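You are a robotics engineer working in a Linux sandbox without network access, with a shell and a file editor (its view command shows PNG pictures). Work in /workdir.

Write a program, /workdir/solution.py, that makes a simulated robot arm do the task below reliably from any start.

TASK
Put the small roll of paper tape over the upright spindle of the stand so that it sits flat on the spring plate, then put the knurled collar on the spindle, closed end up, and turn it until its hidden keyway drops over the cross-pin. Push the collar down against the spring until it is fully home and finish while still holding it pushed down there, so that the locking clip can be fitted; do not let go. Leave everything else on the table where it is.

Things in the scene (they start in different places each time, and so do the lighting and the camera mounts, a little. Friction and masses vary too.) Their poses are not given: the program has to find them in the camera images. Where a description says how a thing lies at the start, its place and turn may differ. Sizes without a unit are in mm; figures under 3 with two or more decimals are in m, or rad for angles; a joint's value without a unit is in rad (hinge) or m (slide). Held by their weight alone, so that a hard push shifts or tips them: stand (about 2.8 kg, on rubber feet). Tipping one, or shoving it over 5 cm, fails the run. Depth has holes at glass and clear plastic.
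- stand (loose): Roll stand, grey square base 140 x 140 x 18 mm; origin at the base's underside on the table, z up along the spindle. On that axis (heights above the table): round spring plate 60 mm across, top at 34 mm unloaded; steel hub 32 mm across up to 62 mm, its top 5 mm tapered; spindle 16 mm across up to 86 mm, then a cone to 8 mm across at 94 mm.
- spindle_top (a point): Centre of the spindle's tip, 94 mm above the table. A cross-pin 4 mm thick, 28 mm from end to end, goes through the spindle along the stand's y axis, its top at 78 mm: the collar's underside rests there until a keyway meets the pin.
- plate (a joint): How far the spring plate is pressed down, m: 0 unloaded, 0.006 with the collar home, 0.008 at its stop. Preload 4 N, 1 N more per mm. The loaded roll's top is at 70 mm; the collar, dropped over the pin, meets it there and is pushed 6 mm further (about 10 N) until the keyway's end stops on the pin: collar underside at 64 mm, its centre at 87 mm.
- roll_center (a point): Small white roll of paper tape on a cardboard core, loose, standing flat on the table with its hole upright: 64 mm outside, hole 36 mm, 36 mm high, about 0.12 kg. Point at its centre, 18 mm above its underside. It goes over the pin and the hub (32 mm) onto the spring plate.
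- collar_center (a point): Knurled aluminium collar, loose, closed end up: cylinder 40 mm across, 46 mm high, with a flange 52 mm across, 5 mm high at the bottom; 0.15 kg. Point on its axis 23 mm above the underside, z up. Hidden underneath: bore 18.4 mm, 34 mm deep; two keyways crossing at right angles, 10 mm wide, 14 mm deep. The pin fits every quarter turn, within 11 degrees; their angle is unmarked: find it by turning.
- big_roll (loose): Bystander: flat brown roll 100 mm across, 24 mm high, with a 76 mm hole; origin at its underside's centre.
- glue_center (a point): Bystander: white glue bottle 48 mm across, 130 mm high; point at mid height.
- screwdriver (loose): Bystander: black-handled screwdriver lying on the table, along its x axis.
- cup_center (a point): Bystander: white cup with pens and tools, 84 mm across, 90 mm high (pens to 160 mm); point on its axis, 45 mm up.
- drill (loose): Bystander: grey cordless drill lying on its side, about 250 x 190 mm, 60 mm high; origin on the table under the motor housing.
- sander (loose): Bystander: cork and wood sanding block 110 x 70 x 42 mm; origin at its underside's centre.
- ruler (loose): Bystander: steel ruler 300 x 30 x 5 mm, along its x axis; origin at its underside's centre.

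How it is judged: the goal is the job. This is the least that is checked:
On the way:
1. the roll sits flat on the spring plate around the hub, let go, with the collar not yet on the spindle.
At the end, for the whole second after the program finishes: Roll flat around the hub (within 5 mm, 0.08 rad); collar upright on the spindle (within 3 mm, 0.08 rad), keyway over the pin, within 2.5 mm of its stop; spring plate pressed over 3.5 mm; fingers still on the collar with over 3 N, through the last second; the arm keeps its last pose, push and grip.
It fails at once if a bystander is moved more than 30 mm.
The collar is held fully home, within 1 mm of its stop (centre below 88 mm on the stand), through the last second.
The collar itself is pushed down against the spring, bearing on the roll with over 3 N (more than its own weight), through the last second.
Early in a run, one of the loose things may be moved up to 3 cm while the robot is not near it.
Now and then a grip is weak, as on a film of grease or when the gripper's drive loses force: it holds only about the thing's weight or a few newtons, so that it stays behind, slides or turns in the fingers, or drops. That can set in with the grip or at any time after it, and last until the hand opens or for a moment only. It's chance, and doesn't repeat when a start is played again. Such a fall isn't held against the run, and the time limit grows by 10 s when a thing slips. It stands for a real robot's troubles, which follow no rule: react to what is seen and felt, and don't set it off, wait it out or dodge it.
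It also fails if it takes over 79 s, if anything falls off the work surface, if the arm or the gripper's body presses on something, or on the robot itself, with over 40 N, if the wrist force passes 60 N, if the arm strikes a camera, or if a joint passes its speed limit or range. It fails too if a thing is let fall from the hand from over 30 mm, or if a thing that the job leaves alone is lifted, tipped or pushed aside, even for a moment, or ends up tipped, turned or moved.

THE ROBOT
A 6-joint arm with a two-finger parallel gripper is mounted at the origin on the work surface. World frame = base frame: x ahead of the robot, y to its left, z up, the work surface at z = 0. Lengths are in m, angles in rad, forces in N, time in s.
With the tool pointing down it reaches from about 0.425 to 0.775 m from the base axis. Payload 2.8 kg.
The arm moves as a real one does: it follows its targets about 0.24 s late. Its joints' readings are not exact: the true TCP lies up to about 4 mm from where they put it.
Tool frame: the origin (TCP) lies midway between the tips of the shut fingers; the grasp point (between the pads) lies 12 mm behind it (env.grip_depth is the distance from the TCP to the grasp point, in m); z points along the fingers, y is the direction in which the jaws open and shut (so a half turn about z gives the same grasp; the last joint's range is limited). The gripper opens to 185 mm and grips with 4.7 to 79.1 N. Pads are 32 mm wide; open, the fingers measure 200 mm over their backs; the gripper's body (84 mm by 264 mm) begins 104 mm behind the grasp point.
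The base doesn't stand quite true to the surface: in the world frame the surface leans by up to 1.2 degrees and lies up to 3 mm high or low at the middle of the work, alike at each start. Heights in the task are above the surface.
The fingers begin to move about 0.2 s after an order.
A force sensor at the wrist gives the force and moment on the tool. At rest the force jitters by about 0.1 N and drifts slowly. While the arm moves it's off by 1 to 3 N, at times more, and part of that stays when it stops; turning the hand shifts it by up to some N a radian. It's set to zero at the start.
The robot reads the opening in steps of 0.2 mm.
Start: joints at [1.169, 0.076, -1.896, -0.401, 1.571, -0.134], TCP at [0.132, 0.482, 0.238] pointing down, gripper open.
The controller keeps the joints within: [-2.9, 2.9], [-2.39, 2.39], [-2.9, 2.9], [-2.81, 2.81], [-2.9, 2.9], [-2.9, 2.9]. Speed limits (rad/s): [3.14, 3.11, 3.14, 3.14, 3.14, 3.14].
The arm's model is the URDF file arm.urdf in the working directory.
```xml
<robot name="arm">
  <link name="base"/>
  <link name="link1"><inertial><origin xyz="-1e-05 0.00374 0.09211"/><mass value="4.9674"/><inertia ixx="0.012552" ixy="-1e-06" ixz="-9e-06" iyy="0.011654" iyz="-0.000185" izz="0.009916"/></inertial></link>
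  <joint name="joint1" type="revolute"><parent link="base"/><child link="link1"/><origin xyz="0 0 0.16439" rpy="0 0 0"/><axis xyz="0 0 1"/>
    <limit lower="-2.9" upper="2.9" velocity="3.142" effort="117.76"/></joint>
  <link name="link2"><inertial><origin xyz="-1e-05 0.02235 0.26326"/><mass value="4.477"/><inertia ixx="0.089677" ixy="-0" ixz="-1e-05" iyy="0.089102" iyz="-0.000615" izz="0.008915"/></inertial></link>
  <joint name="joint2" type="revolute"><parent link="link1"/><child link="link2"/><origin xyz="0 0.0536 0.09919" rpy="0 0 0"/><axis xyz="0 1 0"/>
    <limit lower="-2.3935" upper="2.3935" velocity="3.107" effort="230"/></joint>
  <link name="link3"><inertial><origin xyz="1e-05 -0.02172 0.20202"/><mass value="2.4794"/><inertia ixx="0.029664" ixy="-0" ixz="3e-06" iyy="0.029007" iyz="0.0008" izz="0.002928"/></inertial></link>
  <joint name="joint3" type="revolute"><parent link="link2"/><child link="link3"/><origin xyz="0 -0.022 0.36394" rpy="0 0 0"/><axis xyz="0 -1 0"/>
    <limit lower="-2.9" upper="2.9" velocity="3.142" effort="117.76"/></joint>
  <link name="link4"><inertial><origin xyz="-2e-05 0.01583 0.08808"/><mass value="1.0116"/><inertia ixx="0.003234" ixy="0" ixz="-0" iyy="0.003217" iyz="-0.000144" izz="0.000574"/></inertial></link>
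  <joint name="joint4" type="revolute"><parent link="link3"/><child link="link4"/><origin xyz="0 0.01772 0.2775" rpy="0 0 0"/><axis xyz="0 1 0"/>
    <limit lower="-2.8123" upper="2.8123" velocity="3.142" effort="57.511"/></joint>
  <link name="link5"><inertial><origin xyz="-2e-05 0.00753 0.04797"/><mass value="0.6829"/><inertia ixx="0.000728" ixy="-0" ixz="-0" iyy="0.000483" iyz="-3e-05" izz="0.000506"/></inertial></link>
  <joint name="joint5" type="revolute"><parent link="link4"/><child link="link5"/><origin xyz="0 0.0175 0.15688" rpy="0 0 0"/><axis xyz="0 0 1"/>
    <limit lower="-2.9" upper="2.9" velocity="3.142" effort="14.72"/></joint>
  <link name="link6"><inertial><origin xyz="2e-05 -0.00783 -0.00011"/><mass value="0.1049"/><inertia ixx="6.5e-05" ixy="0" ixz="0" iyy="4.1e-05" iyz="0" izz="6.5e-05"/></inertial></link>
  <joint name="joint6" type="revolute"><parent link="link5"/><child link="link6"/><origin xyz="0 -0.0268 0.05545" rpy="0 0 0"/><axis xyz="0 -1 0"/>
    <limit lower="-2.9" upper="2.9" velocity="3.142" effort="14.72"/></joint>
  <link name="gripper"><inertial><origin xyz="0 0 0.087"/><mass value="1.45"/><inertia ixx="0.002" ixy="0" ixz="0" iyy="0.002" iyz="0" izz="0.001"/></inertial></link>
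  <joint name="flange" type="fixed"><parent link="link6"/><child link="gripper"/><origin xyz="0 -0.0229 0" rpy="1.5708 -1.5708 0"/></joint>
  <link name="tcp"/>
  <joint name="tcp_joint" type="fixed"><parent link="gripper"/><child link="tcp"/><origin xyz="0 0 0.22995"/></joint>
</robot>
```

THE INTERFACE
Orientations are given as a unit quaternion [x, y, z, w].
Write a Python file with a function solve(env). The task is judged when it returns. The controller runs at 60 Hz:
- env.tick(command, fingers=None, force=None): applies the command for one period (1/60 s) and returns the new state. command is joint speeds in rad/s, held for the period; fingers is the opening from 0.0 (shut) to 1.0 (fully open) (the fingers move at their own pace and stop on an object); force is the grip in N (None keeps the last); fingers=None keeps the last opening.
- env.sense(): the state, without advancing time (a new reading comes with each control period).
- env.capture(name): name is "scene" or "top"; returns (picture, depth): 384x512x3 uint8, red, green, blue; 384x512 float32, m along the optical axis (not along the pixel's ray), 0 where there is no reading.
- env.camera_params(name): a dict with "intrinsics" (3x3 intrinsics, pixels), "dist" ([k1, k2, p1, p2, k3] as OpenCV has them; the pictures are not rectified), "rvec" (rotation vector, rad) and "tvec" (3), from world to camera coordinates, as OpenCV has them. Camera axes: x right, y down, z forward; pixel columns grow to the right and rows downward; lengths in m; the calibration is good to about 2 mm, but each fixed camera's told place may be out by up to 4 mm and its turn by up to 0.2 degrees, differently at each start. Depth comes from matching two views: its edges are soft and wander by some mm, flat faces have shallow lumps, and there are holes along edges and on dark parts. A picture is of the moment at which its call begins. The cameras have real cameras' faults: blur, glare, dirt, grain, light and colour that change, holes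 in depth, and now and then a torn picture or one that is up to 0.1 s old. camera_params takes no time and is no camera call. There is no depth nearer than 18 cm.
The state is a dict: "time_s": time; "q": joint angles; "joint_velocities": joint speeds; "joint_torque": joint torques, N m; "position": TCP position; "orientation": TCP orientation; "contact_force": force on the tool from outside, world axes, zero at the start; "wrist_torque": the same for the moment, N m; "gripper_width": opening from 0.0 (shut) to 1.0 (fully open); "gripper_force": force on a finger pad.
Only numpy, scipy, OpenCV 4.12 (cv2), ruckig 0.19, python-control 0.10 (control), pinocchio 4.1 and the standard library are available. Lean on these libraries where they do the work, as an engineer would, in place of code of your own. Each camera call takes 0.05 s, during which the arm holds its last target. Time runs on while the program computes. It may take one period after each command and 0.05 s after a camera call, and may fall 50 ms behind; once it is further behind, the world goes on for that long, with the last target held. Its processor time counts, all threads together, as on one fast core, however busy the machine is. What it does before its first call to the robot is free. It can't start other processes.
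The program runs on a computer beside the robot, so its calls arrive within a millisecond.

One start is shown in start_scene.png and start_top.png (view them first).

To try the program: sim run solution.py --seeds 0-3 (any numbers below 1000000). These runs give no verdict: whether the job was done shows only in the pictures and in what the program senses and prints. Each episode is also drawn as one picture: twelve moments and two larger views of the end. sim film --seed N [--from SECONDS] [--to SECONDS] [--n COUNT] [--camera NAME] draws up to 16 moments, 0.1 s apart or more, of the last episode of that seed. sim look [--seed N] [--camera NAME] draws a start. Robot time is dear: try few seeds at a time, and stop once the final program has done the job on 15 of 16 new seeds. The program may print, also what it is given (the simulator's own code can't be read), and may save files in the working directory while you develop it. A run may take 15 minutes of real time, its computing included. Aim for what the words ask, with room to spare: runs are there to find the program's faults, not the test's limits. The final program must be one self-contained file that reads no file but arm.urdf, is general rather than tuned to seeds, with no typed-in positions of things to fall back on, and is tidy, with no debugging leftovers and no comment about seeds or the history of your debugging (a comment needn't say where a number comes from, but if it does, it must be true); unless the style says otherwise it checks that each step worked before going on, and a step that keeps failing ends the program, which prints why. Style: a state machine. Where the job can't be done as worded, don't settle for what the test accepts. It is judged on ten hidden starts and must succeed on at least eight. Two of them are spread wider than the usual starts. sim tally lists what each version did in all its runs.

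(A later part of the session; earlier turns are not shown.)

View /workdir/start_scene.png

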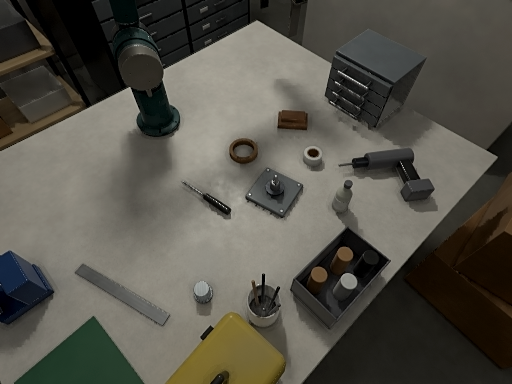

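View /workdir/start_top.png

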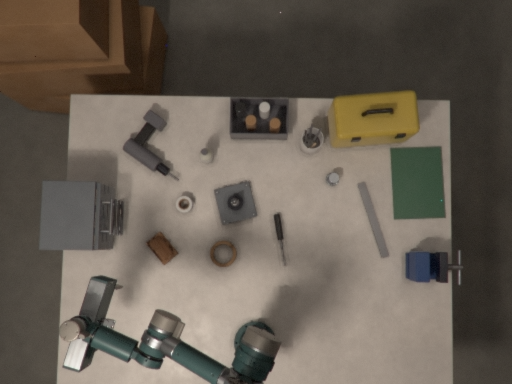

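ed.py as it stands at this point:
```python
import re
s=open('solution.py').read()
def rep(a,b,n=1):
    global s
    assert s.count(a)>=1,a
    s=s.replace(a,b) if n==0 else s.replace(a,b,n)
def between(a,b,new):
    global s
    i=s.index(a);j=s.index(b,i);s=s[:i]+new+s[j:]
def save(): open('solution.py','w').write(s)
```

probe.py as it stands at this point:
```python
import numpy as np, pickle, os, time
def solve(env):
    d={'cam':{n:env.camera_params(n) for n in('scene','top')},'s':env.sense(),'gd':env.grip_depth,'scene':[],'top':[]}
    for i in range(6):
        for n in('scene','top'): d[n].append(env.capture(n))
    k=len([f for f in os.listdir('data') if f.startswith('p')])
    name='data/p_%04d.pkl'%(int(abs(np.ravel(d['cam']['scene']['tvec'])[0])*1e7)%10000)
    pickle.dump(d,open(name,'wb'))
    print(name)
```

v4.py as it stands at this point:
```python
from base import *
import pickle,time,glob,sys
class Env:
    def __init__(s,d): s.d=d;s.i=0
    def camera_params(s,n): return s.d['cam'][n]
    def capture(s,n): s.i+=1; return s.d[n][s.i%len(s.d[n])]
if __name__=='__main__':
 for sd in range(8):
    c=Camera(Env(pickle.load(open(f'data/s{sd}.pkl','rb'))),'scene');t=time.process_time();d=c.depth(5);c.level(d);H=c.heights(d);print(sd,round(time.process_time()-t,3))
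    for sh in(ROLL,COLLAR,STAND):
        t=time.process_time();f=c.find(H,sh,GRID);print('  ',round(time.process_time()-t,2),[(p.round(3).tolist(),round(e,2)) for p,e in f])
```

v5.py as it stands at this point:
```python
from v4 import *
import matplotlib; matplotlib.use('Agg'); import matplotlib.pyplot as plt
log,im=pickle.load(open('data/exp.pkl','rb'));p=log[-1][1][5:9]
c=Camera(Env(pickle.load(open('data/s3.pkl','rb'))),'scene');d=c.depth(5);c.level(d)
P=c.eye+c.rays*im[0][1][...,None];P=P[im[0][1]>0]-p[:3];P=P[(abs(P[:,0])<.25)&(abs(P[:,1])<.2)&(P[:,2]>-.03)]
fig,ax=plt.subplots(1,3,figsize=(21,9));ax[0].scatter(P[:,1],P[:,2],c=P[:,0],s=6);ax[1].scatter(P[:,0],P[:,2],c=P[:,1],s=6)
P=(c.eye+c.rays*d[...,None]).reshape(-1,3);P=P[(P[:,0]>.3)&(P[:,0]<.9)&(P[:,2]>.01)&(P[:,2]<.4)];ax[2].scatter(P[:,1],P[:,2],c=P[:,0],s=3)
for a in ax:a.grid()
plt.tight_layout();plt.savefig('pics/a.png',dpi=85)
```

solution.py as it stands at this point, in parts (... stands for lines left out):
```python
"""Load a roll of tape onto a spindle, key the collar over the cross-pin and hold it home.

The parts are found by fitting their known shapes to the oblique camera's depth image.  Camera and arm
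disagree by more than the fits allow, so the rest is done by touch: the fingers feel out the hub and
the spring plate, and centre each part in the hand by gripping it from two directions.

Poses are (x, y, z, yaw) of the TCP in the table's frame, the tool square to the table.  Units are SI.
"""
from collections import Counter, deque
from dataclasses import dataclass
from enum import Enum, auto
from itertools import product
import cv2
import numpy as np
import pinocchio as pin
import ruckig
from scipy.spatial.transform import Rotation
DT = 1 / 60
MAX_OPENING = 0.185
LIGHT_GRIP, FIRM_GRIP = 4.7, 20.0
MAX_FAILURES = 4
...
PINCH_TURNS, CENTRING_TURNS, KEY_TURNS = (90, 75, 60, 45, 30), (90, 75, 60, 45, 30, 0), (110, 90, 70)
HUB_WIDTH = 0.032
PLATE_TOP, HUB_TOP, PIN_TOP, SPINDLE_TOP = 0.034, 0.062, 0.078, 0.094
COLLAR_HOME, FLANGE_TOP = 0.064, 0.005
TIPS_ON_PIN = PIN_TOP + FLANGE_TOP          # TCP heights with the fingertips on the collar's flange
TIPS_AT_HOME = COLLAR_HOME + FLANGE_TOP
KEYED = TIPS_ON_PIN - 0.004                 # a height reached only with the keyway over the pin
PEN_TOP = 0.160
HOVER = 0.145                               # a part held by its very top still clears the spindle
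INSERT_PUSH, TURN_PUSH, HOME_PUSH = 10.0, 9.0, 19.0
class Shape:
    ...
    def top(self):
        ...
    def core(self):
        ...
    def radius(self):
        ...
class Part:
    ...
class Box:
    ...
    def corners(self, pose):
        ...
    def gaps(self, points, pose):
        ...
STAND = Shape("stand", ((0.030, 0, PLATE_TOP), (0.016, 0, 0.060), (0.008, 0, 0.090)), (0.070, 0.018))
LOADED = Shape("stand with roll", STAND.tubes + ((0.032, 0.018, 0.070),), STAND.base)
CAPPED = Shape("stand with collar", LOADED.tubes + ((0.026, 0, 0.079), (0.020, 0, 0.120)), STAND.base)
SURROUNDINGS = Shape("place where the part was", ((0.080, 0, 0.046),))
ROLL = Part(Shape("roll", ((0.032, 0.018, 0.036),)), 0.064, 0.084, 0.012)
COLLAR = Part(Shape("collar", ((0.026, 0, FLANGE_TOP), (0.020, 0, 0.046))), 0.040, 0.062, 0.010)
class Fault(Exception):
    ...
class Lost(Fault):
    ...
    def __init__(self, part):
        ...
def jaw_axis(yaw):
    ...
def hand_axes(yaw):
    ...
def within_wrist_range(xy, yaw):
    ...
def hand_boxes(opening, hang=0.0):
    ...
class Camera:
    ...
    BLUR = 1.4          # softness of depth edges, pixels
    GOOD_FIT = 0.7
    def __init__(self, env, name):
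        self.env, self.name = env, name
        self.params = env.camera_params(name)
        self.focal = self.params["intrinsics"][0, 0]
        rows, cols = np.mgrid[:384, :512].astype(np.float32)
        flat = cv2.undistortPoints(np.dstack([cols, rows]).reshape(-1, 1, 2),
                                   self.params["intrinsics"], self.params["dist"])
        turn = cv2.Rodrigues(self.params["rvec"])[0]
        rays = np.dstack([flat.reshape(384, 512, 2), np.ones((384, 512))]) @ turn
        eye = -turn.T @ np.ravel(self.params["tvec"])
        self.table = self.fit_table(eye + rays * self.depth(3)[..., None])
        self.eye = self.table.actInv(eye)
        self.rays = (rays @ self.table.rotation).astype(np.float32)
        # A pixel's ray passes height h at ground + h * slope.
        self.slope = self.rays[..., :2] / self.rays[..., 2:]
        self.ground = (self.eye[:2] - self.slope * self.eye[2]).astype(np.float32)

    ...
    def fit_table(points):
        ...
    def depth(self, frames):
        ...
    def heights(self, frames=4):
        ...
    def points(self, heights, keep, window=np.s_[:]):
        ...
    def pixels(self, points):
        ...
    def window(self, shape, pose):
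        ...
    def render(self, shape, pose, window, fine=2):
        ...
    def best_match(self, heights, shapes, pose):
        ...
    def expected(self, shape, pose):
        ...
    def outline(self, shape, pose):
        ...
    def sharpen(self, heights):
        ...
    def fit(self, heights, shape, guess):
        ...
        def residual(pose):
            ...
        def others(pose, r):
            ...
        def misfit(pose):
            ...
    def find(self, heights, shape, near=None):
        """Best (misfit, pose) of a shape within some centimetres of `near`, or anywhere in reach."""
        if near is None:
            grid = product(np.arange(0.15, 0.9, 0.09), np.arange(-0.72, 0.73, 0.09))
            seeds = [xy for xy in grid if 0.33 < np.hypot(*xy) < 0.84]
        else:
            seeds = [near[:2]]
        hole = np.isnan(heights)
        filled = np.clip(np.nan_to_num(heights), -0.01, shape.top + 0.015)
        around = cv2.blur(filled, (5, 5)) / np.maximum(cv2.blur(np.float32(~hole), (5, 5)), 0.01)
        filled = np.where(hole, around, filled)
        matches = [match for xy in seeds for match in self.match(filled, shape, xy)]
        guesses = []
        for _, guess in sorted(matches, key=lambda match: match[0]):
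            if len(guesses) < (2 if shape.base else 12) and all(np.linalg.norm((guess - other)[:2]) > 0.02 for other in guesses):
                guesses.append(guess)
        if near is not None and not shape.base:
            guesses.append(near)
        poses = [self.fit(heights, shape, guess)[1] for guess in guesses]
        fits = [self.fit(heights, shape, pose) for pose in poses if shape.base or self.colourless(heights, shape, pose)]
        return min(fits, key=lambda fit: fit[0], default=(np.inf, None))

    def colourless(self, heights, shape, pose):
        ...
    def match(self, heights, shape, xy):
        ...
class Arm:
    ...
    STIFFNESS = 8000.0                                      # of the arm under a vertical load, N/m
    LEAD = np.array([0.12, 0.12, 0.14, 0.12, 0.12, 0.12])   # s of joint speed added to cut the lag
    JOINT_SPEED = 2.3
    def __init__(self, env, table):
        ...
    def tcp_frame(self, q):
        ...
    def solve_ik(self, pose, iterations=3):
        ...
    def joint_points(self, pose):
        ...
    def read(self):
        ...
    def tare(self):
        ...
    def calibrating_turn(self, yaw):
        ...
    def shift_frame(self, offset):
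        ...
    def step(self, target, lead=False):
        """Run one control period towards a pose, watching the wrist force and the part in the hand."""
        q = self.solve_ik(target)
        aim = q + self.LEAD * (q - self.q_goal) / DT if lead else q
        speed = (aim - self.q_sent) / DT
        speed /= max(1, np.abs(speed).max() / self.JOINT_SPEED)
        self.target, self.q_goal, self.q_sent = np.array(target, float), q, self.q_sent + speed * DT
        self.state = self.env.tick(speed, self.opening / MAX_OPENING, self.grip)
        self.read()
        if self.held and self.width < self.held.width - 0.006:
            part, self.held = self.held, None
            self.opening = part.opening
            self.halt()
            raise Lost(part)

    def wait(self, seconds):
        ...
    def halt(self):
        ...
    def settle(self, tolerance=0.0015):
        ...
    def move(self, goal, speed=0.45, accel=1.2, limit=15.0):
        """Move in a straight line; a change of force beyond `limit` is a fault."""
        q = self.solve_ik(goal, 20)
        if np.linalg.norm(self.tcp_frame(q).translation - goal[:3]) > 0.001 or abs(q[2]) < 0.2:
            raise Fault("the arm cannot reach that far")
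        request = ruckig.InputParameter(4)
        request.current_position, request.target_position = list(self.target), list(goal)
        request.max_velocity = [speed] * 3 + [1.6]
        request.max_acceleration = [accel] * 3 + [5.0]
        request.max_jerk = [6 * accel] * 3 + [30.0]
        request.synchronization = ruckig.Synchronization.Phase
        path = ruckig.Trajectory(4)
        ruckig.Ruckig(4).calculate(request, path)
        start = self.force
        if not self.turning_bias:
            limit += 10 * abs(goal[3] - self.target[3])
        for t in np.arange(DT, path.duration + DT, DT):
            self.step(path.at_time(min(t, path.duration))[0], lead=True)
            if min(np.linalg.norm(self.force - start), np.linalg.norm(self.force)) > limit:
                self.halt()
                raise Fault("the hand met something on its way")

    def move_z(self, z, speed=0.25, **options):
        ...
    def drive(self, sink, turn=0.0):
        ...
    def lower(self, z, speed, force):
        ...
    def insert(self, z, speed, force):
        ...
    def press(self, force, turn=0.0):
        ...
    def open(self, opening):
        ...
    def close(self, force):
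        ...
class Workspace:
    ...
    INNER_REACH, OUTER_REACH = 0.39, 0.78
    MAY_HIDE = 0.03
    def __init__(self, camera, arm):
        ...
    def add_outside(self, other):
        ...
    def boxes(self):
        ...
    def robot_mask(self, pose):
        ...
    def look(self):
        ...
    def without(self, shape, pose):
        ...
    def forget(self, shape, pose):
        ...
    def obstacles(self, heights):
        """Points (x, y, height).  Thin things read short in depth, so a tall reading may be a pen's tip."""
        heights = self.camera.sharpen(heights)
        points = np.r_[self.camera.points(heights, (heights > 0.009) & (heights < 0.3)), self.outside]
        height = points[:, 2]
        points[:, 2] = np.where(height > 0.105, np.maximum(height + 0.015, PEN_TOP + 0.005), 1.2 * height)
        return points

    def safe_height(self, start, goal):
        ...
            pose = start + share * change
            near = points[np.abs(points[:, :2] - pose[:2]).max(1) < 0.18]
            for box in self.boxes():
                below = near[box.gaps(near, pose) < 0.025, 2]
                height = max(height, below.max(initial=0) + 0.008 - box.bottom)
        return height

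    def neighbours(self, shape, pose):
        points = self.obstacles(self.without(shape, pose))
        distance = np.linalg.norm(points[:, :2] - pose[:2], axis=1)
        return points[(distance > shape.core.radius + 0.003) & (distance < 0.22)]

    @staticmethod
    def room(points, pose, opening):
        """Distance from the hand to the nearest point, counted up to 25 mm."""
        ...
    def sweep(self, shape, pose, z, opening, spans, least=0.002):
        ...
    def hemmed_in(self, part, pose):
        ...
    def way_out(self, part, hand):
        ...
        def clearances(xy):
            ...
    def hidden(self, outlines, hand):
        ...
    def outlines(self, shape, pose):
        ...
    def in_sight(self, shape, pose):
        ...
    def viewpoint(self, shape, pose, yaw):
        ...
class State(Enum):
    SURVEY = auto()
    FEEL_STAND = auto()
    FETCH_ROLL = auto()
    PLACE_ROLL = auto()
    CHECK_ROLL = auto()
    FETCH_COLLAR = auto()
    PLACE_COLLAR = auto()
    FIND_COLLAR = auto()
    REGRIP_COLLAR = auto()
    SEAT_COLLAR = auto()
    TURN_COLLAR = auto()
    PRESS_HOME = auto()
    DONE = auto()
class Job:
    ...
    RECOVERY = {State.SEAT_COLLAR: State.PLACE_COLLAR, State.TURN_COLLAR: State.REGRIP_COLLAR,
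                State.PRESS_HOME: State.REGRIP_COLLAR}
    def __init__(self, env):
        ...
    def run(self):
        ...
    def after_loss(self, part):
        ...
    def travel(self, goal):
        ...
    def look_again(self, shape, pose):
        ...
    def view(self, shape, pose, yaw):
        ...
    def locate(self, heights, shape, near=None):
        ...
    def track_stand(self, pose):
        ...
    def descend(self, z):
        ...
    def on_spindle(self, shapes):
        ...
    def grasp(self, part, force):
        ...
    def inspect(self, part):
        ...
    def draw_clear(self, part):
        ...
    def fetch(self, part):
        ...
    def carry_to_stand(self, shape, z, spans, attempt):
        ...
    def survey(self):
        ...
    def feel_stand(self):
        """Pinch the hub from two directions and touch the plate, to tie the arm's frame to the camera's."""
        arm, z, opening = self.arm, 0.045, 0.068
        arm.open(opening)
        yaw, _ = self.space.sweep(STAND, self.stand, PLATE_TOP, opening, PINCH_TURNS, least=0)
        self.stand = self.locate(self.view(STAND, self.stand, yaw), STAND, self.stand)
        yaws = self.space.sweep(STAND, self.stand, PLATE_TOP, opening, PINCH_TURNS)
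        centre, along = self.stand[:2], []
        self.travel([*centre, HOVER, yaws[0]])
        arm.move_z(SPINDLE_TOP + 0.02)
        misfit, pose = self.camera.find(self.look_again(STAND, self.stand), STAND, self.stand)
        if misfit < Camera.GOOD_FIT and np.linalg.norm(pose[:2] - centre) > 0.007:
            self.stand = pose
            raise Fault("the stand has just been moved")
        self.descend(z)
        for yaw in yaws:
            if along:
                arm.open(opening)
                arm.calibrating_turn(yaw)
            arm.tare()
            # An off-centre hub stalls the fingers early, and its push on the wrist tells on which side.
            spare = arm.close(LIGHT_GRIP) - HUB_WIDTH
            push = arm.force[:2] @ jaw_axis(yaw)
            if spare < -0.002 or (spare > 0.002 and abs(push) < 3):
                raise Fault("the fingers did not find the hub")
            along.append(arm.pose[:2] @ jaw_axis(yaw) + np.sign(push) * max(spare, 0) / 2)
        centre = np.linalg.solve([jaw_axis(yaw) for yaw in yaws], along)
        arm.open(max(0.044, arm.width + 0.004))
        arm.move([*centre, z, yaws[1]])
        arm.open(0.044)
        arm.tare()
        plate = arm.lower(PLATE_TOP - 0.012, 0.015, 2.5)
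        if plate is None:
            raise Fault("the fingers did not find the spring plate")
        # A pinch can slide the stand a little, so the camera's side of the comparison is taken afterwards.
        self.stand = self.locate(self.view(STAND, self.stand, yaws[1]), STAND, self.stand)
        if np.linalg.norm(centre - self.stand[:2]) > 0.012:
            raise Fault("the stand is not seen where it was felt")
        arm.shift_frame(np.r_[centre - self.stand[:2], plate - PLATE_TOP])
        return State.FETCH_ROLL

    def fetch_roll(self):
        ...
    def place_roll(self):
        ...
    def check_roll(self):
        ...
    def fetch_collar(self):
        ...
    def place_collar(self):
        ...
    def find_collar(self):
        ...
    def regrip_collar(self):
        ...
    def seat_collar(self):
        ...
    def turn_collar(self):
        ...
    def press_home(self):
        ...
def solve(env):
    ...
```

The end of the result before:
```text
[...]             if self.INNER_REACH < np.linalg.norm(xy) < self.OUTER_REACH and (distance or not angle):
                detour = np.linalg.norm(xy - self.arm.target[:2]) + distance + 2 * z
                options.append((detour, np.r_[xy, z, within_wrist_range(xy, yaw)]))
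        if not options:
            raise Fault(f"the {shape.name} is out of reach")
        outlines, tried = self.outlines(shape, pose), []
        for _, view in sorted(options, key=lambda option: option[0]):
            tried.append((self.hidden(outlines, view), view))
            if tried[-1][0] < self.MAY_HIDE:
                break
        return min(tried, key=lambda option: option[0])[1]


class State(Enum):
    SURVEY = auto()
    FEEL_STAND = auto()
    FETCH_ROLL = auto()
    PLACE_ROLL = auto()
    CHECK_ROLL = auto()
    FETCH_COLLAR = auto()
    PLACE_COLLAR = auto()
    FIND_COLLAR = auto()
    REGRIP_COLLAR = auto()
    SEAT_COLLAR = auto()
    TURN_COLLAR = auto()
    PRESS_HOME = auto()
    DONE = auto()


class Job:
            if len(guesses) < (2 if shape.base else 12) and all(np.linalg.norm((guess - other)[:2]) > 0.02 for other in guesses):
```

```bash
cd /workdir; cat > e14.py <<'E'
from ed import *
rep("watching the wrist force and the part in the hand","watching that the part stays in the hand")
rep('''        guesses = []
''','''        guesses, most = [], 2 if shape.base else 12
''')
rep("len(guesses) < (2 if shape.base else 12) and","len(guesses) < most and")
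rep('''        self.params = env.camera_params(name)
''','''        self.params = env.camera_params(name)
        self.picture = None     # colours of the latest frames
''')
rep('''        if not self.turning_bias:
''','''        if not self.turning_bias:       # until it is learnt, a turn alone shifts the reading
''')
rep("Camera and arm\ndisagree by more than the fits allow,","Camera and arm\ndisagree by more than the parts' clearances,")
rep("so the rest is done by touch: the fingers feel out the hub and\nthe spring plate, and","so the rest is done by touch: the fingers feel out the\nhub and the spring plate, and")
rep("        return points\n\n    def safe_height","        return points\n\n    def safe_height")
rep('''    def neighbours(self, shape, pose):
''','''    def neighbours(self, shape, pose):
        """The obstacle points that the hand could meet while working at a shape."""
''')
save()
E
python e14.py; head -8 solution.py; sim run solution.py --seeds 1000-1007
```

```text
"""Load a roll of tape onto a spindle, key the collar over the cross-pin and hold it home.

The parts are found by fitting their known shapes to the oblique camera's depth image.  Camera and arm
disagree by more than the parts' clearances, so the rest is done by touch: the fingers feel out the
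hub and the spring plate, and centre each part in the hand by gripping it from two directions.

Poses are (x, y, z, yaw) of the TCP in the table's frame, the tool square to the table.  Units are SI.
"""
seed 1000: ran (47.07 s, 1.53 s of it while the program computed)
  peaks (forces smoothed over 0.04 s; joint_speed as a share of its limit): {'wrist_N': 20.9, 'joint_speed': 0.51}
  printed:
    Collar held home with 21 N at 45.8 s.
seed 1001: ran (46.82 s, 1.4 s of it while the program computed)
  peaks (forces smoothed over 0.04 s; joint_speed as a share of its limit): {'wrist_N': 18.39, 'joint_speed': 0.51}
  printed:
    Collar held home with 19 N at 45.5 s.
seed 1002: ran (45.64 s, 1.39 s of it while the program computed)
  peaks (forces smoothed over 0.04 s; joint_speed as a share of its limit): {'wrist_N': 18.24, 'joint_speed': 0.51}
  printed:
    Collar held home with 19 N at 44.3 s.
seed 1003: ran (54.5 s, 1.33 s of it while the program computed)
  peaks (forces smoothed over 0.04 s; joint_speed as a share of its limit): {'wrist_N': 18.51, 'joint_speed': 0.58}
  printed:
    13.2 s, FEEL_STAND: the stand is not seen where it was felt
    Collar held home with 20 N at 53.2 s.
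seed 1004: ran (45.15 s, 1.27 s of it while the program computed)
  peaks (forces smoothed over 0.04 s; joint_speed as a share of its limit): {'wrist_N': 21.85, 'joint_speed': 0.51}
  printed:
    Collar held home with 17 N at 43.9 s.
seed 1005: ran (43.96 s, 1.23 s of it while the program computed)
  peaks (forces smoothed over 0.04 s; joint_speed as a share of its limit): {'wrist_N': 20.47, 'joint_speed': 0.51}
  printed:
    Collar held home with 17 N at 42.7 s.
seed 1006: ran (52.98 s, 1.32 s of it while the program computed)
  peaks (forces smoothed over 0.04 s; joint_speed as a share of its limit): {'wrist_N': 18.49, 'joint_speed': 0.71}
  printed:
    5.0 s, FEEL_STAND: the stand has just been moved
    23.0 s, FETCH_ROLL: the roll slipped out of the fingers
    Collar held home with 18 N at 51.7 s.
seed 1007: ran (47.6 s, 1.28 s of it while the program computed)
  peaks (forces smoothed over 0.04 s; joint_speed as a share of its limit): {'wrist_N': 19.19, 'joint_speed': 0.51}
  printed:
    Collar held home with 18 N at 46.3 s.
seed 1000 drawn, picture: /workdir/pics/film_65_1000.png
seed 1001 drawn, picture: /workdir/pics/film_65_1001.png
seed 1002 drawn, picture: /workdir/pics/film_65_1002.png
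seed 1003 drawn, picture: /workdir/pics/film_65_1003.png
seed 1004 drawn, picture: /workdir/pics/film_65_1004.png
seed 1005 drawn, picture: /workdir/pics/film_65_1005.png
seed 1006 drawn, picture: /workdir/pics/film_65_1006.png
seed 1007 drawn, picture: /workdir/pics/film_65_1007.png
8 run
```

```bash
cd /workdir; cat solution.py dbg_tail.py > dbg.py; sim run dbg.py --seeds 1003; python - <<'E'
import cv2,numpy as np
ims=[cv2.imread(f'pics/film_65_{s}.png') for s in range(1000,1008)]
cv2.imwrite('pics/m0.png',np.vstack([np.hstack([cv2.resize(i[675:],None,fx=.8,fy=.8) for i in ims[k:k+2]]) for k in range(0,8,2)]))
E
```

View /workdir/pics/m0.png

```text
seed 1003: ran (54.98 s, 1.44 s of it while the program computed)
  peaks (forces smoothed over 0.04 s; joint_speed as a share of its limit): {'wrist_N': 20.25, 'joint_speed': 0.58}
  printed:
    13.3 s, FEEL_STAND: the stand is not seen where it was felt
    Collar held home with 19 N at 53.7 s.
    data/r1762.pkl survey@0.1 [stand 0.22 [450.2  -1.4]] [roll 0.24 [ 619.6 -160.2]] [collar 0.13 [474.8 393.2]] feel_stand@0.1 sw[ 75. -15.] [stand 0.23 [449.9  -2.1]] sw[ 75. -15.] [stand inf None] bias(0.4-0.3j) [stand 0.23 [467.5 -10.1]] feel_stand@13.3 sw[ -16. -106.] [stand 0.26 [468.  -10.2]] sw[ -16. -106.] [stand 0.15 [465.7  -7.6]] bias(0.2-0.3j) [stand 0.20 [467.   -9.6]] shift[ 1.1 -1.3 -6.3] fetch_roll@23.6 sw[-4. -4.] [roll 0.18 [ 619.7 -160.4]] sw[-5. -5.] place_roll@29.9 sw[-6. -6.] [stand 0.22 [466.8  -9.8]] sw[-6. -6.] check_roll@35.7 [stand 0.66 [465.5  -7.3]] [stand with roll 0.31 [467.7  -9.3]] bm[ 3.8 13.7  3.8] fetch_collar@37.1 sw[ -50. -110.] [collar 0.14 [475.8 392.3]] sw[ -50. -110.] place_collar@44.9 [stand with roll 0.33 [468.6  -9.2]] sw[-111.   -1.] turn_collar@49.3 press_home@50.9
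    end z 68.7 F [-2.6  1.  18.6] xy [ 0.7 -0.2]
seed 1003 drawn, picture: /workdir/pics/film_66_1003.png
1 run
```

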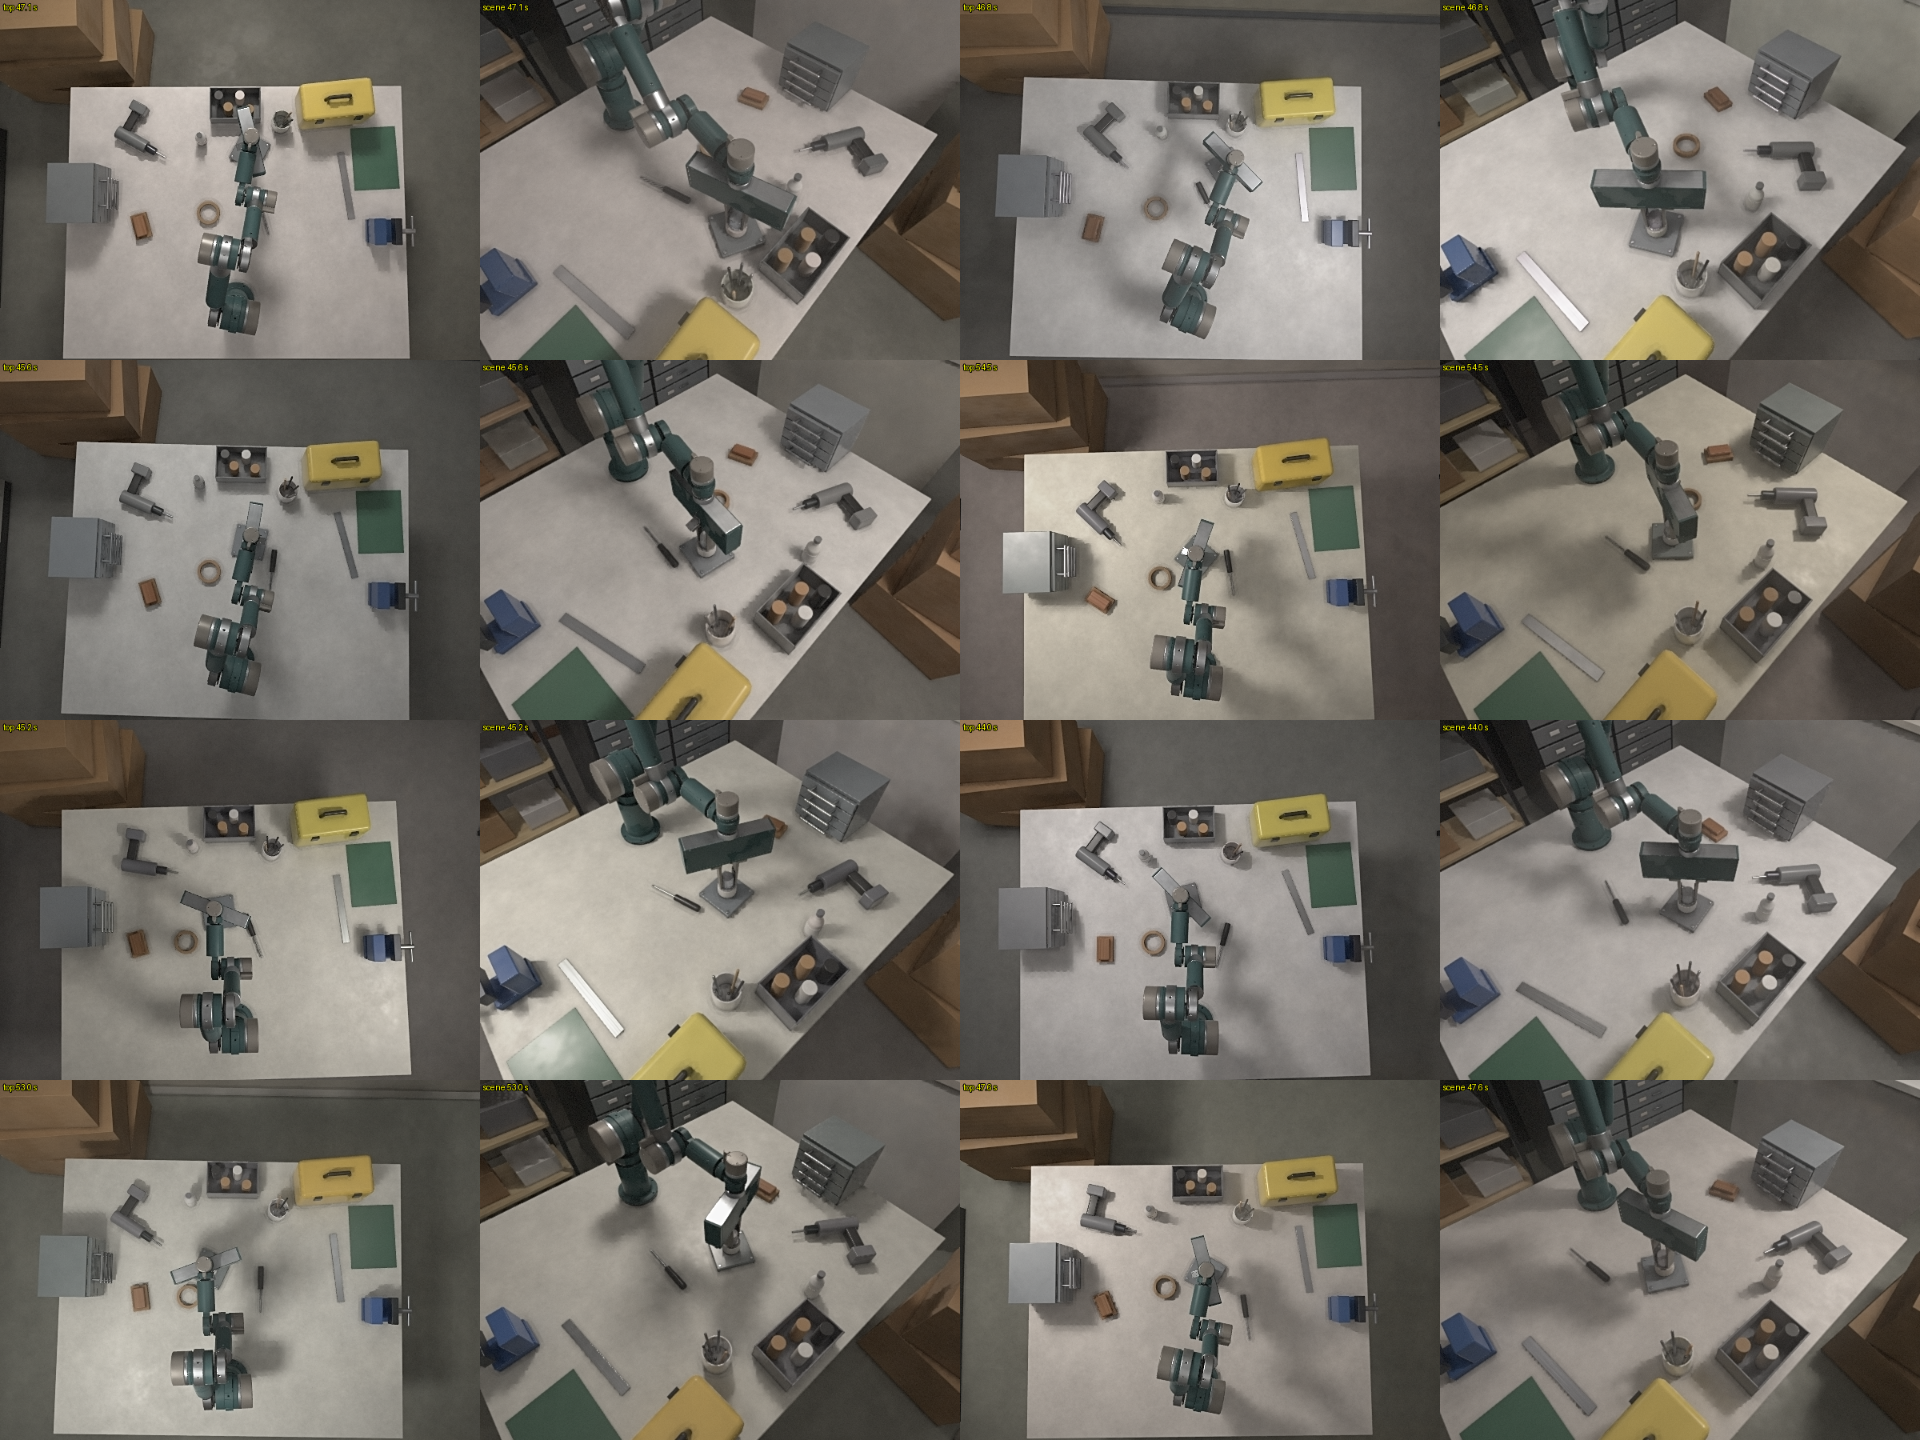

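```bash
cd /workdir; cat > e15.py <<'E'
from ed import *
between("        self.stand = self.locate(self.view(STAND, self.stand, yaws[1])","        arm.shift_frame(",'''        before = self.stand
        glance = self.locate(self.view(STAND, before, yaws[1]), STAND, before)
        self.stand = self.locate(self.look_again(STAND, glance), STAND, glance)
        for other, allowed in ((glance[:2], 0.004), (before[:2], 0.011), (centre, 0.014)):
            if np.linalg.norm(self.stand[:2] - other) > allowed:
                raise Fault("the stand has moved since it was felt")
''')
save()
E
python e15.py; sim run solution.py --seeds 2000-2007 | grep -v drawn
```

```text
seed 2000: ran (47.53 s, 1.51 s of it while the program computed)
  peaks (forces smoothed over 0.04 s; joint_speed as a share of its limit): {'wrist_N': 29.05, 'joint_speed': 0.51}
  printed:
    Collar held home with 19 N at 46.2 s.
seed 2001: ran (47.44 s, 1.64 s of it while the program computed)
  peaks (forces smoothed over 0.04 s; joint_speed as a share of its limit): {'wrist_N': 20.31, 'joint_speed': 0.51}
  printed:
    Collar held home with 21 N at 46.1 s.
seed 2002: ran (48.58 s, 1.68 s of it while the program computed)
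  peaks (forces smoothed over 0.04 s; joint_speed as a share of its limit): {'wrist_N': 17.44, 'joint_speed': 0.61}
  printed:
    Collar held home with 20 N at 47.3 s.
seed 2003: ran (53.48 s, 1.53 s of it while the program computed)
  peaks (forces smoothed over 0.04 s; joint_speed as a share of its limit): {'wrist_N': 21.03, 'joint_speed': 0.51}
  printed:
    47.1 s, PRESS_HOME: the push on the collar did not settle
    Collar held home with 17 N at 52.2 s.
seed 2004: ran (41.04 s, 2.23 s of it while the program computed)
  peaks (forces smoothed over 0.04 s; joint_speed as a share of its limit): {'wrist_N': 13.37, 'joint_speed': 0.51}
  printed:
    13.2 s, FEEL_STAND: the stand has moved since it was felt
    37.8 s, FETCH_ROLL: there is no room for the hand at the roll
    38.4 s, FETCH_ROLL: there is no room for the hand at the roll
    38.9 s, FETCH_ROLL: there is no room for the hand at the roll
    39.5 s, FETCH_ROLL: there is no room for the hand at the roll
    Giving up: FETCH_ROLL failed 4 times.
seed 2005: ran (47.33 s, 1.43 s of it while the program computed)
  peaks (forces smoothed over 0.04 s; joint_speed as a share of its limit): {'wrist_N': 18.23, 'joint_speed': 0.51}
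  printed:
    Collar held home with 19 N at 46.0 s.
seed 2006: ran (44.56 s, 1.29 s of it while the program computed)
  peaks (forces smoothed over 0.04 s; joint_speed as a share of its limit): {'wrist_N': 20.5, 'joint_speed': 0.51}
  printed:
    Collar held home with 19 N at 43.3 s.
seed 2007: ran (46.67 s, 1.3 s of it while the program computed)
  peaks (forces smoothed over 0.04 s; joint_speed as a share of its limit): {'wrist_N': 20.52, 'joint_speed': 0.51}
  printed:
    Collar held home with 18 N at 45.4 s.
8 run
```

```bash
cd /workdir; cat solution.py dbg_tail.py > dbg.py; sim run dbg.py --seeds 2003-2004; f=$(sim run probe.py --seeds 2004 | grep data/p_); mv $f data/s2004.pkl; ls pics/*_2004.png
```

```text
seed 2003: ran (47.05 s, 1.5 s of it while the program computed)
  peaks (forces smoothed over 0.04 s; joint_speed as a share of its limit): {'wrist_N': 18.94, 'joint_speed': 0.51}
  printed:
    Collar held home with 19 N at 45.8 s.
    data/r6722.pkl survey@0.1 [stand 0.20 [507.   84.4]] [roll 0.35 [ 680.6 -213.6]] [collar 0.21 [447.2 253.5]] feel_stand@0.1 sw[ 74. -16.] [stand 0.20 [507.3  84.2]] sw[ 74. -16.] [stand 0.15 [505.9  83.8]] bias(0.3+3j) [stand 0.21 [506.6  83.9]] [stand 0.21 [507.1  84.4]] shift[-0.  -1.8 -3.2] fetch_roll@13.0 sw[ -17. -107.] [roll 0.33 [ 658.1 -216.2]] sw[-23.   7.] place_roll@20.7 sw[4. 4.] [stand 0.17 [506.3  84.9]] sw[4. 4.] check_roll@26.8 [stand 0.66 [505.2  84.3]] [stand with roll 0.23 [507.1  85.7]] bm[ 2.4 13.8  2.4] fetch_collar@28.3 sw[  5. -85.] [collar 0.33 [445.2 254.6]] sw[  5. -85.] place_collar@36.1 [stand with roll 0.24 [508.2  84.1]] sw[-86.  24.] turn_collar@39.8 press_home@42.2
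    end z 68.6 F [-2.2  0.1 19.2] xy [ 0.6 -0.4]
seed 2004: ran (60.68 s, 1.72 s of it while the program computed)
  peaks (forces smoothed over 0.04 s; joint_speed as a share of its limit): {'wrist_N': 20.21, 'joint_speed': 0.51}
  printed:
    13.3 s, FEEL_STAND: the stand has moved since it was felt
    Collar held home with 21 N at 59.4 s.
    data/r3140.pkl survey@0.1 [stand 0.20 [628.8  33. ]] [roll 0.20 [492.6 407.7]] [collar 0.22 [ 529.3 -339.4]] feel_stand@0.1 sw[ 73. -17.] [stand 0.19 [628.7  33. ]] sw[ 73. -17.] [stand 0.14 [627.   33.5]] bias(1.7-1.7j) [stand 0.19 [645.6  32.2]] [stand 0.23 [646.7  33. ]] feel_stand@13.3 sw[ -17. -107.] [stand 0.19 [646.  33.]] sw[ -17. -107.] [stand 0.16 [644.8  32.2]] bias(1.7-1.6j) [stand 0.23 [646.4  32.2]] [stand 0.23 [646.8  32.4]] shift[-3.9 -0.3  0.1] fetch_roll@23.4 sw[-95. -95.] [roll 0.16 [492.8 406. ]] sw[-96. -96.] place_roll@32.2 [stand 0.21 [646.1  32.3]] sw[-97. -97.] check_roll@40.4 [stand 0.69 [646.5  33.1]] [stand with roll 0.25 [646.6  32.8]] bm[ 2.7 15.1  2.7] fetch_collar@41.9 sw[-98.  -8.] [collar 0.21 [ 528.6 -339.3]] sw[-98.  -8.] place_collar@50.3 [stand with roll 0.27 [646.9  32.9]] sw[  -7. -117.] turn_collar@54.7 press_home@56.2
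    end z 68.6 F [-3.7 -0.  21.1] xy [1.3 0.2]
seed 2003 drawn, picture: /workdir/pics/film_76_2003.png
seed 2004 drawn, picture: /workdir/pics/film_76_2004.png
2 run
pics/film_74_2004.png
pics/film_76_2004.png
```

View /workdir/pics/film_74_2004.png

```bash
cd /workdir; cat > v13.py <<'E'
from solution import *
from v4 import Env
import pickle,time,matplotlib; matplotlib.use('Agg'); import matplotlib.pyplot as plt
Env.sense=lambda s:s.d['s']
j=Job(Env(pickle.load(open('data/s2004.pkl','rb'))));log,looks,_=pickle.load(open('data/r3140.pkl','rb'));sp=j.space
fig,ax=plt.subplots(2,4,figsize=(22,12));k=0;print([t for t,h in looks]);p=np.array([.4928,.406,0])
for i,(t,h) in enumerate(looks):
    h=h.astype(np.float32);sp.memory=np.where(np.isnan(h),sp.memory,h)
    if (i==0 or 22<t<27) and k<4:
        pts=sp.neighbours(ROLL.shape,p);ax[0,k].imshow(h[70:180,280:400],vmin=0,vmax=.08,cmap='turbo')
        a=ax[1,k];q=pts[np.argsort(pts[:,2])];a.scatter(q[:,0],q[:,1],c=q[:,2],vmin=0,vmax=.08,cmap='turbo',s=14);a.add_patch(plt.Circle(p[:2],.032,fill=False));a.set_aspect(1);a.set_xlim(.33,.65);a.set_ylim(.26,.58);k+=1
        print(t,sp.hemmed_in(ROLL,p),round(1e3*max(sp.room(pts,np.r_[p[:2],.012,y],.084) for y in np.radians(np.arange(0,360,5))),1))
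plt.tight_layout();plt.savefig('pics/a.png',dpi=85)
E
python v13.py
```

View /workdir/pics/a.png

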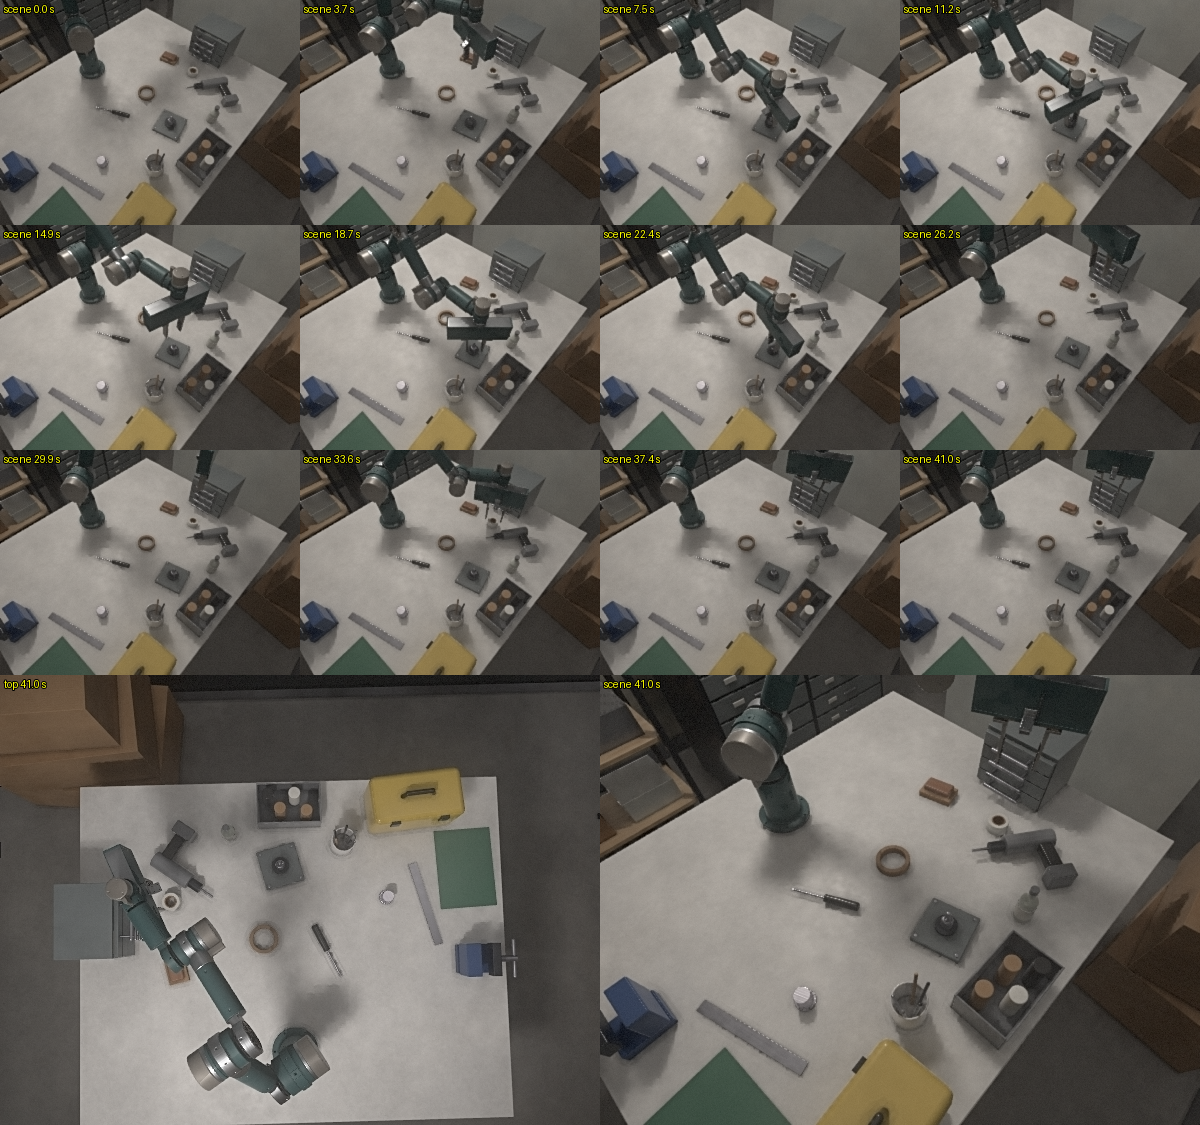

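```text
[0.15, 4.25, 5.7083, 13.275, 13.275, 14.525, 15.7917, 23.375, 23.375, 27.6583, 32.2, 41.8583, 43.75, 50.3]
0.15 False 25.0
23.375 False 23.7
23.375 False 12.9
```

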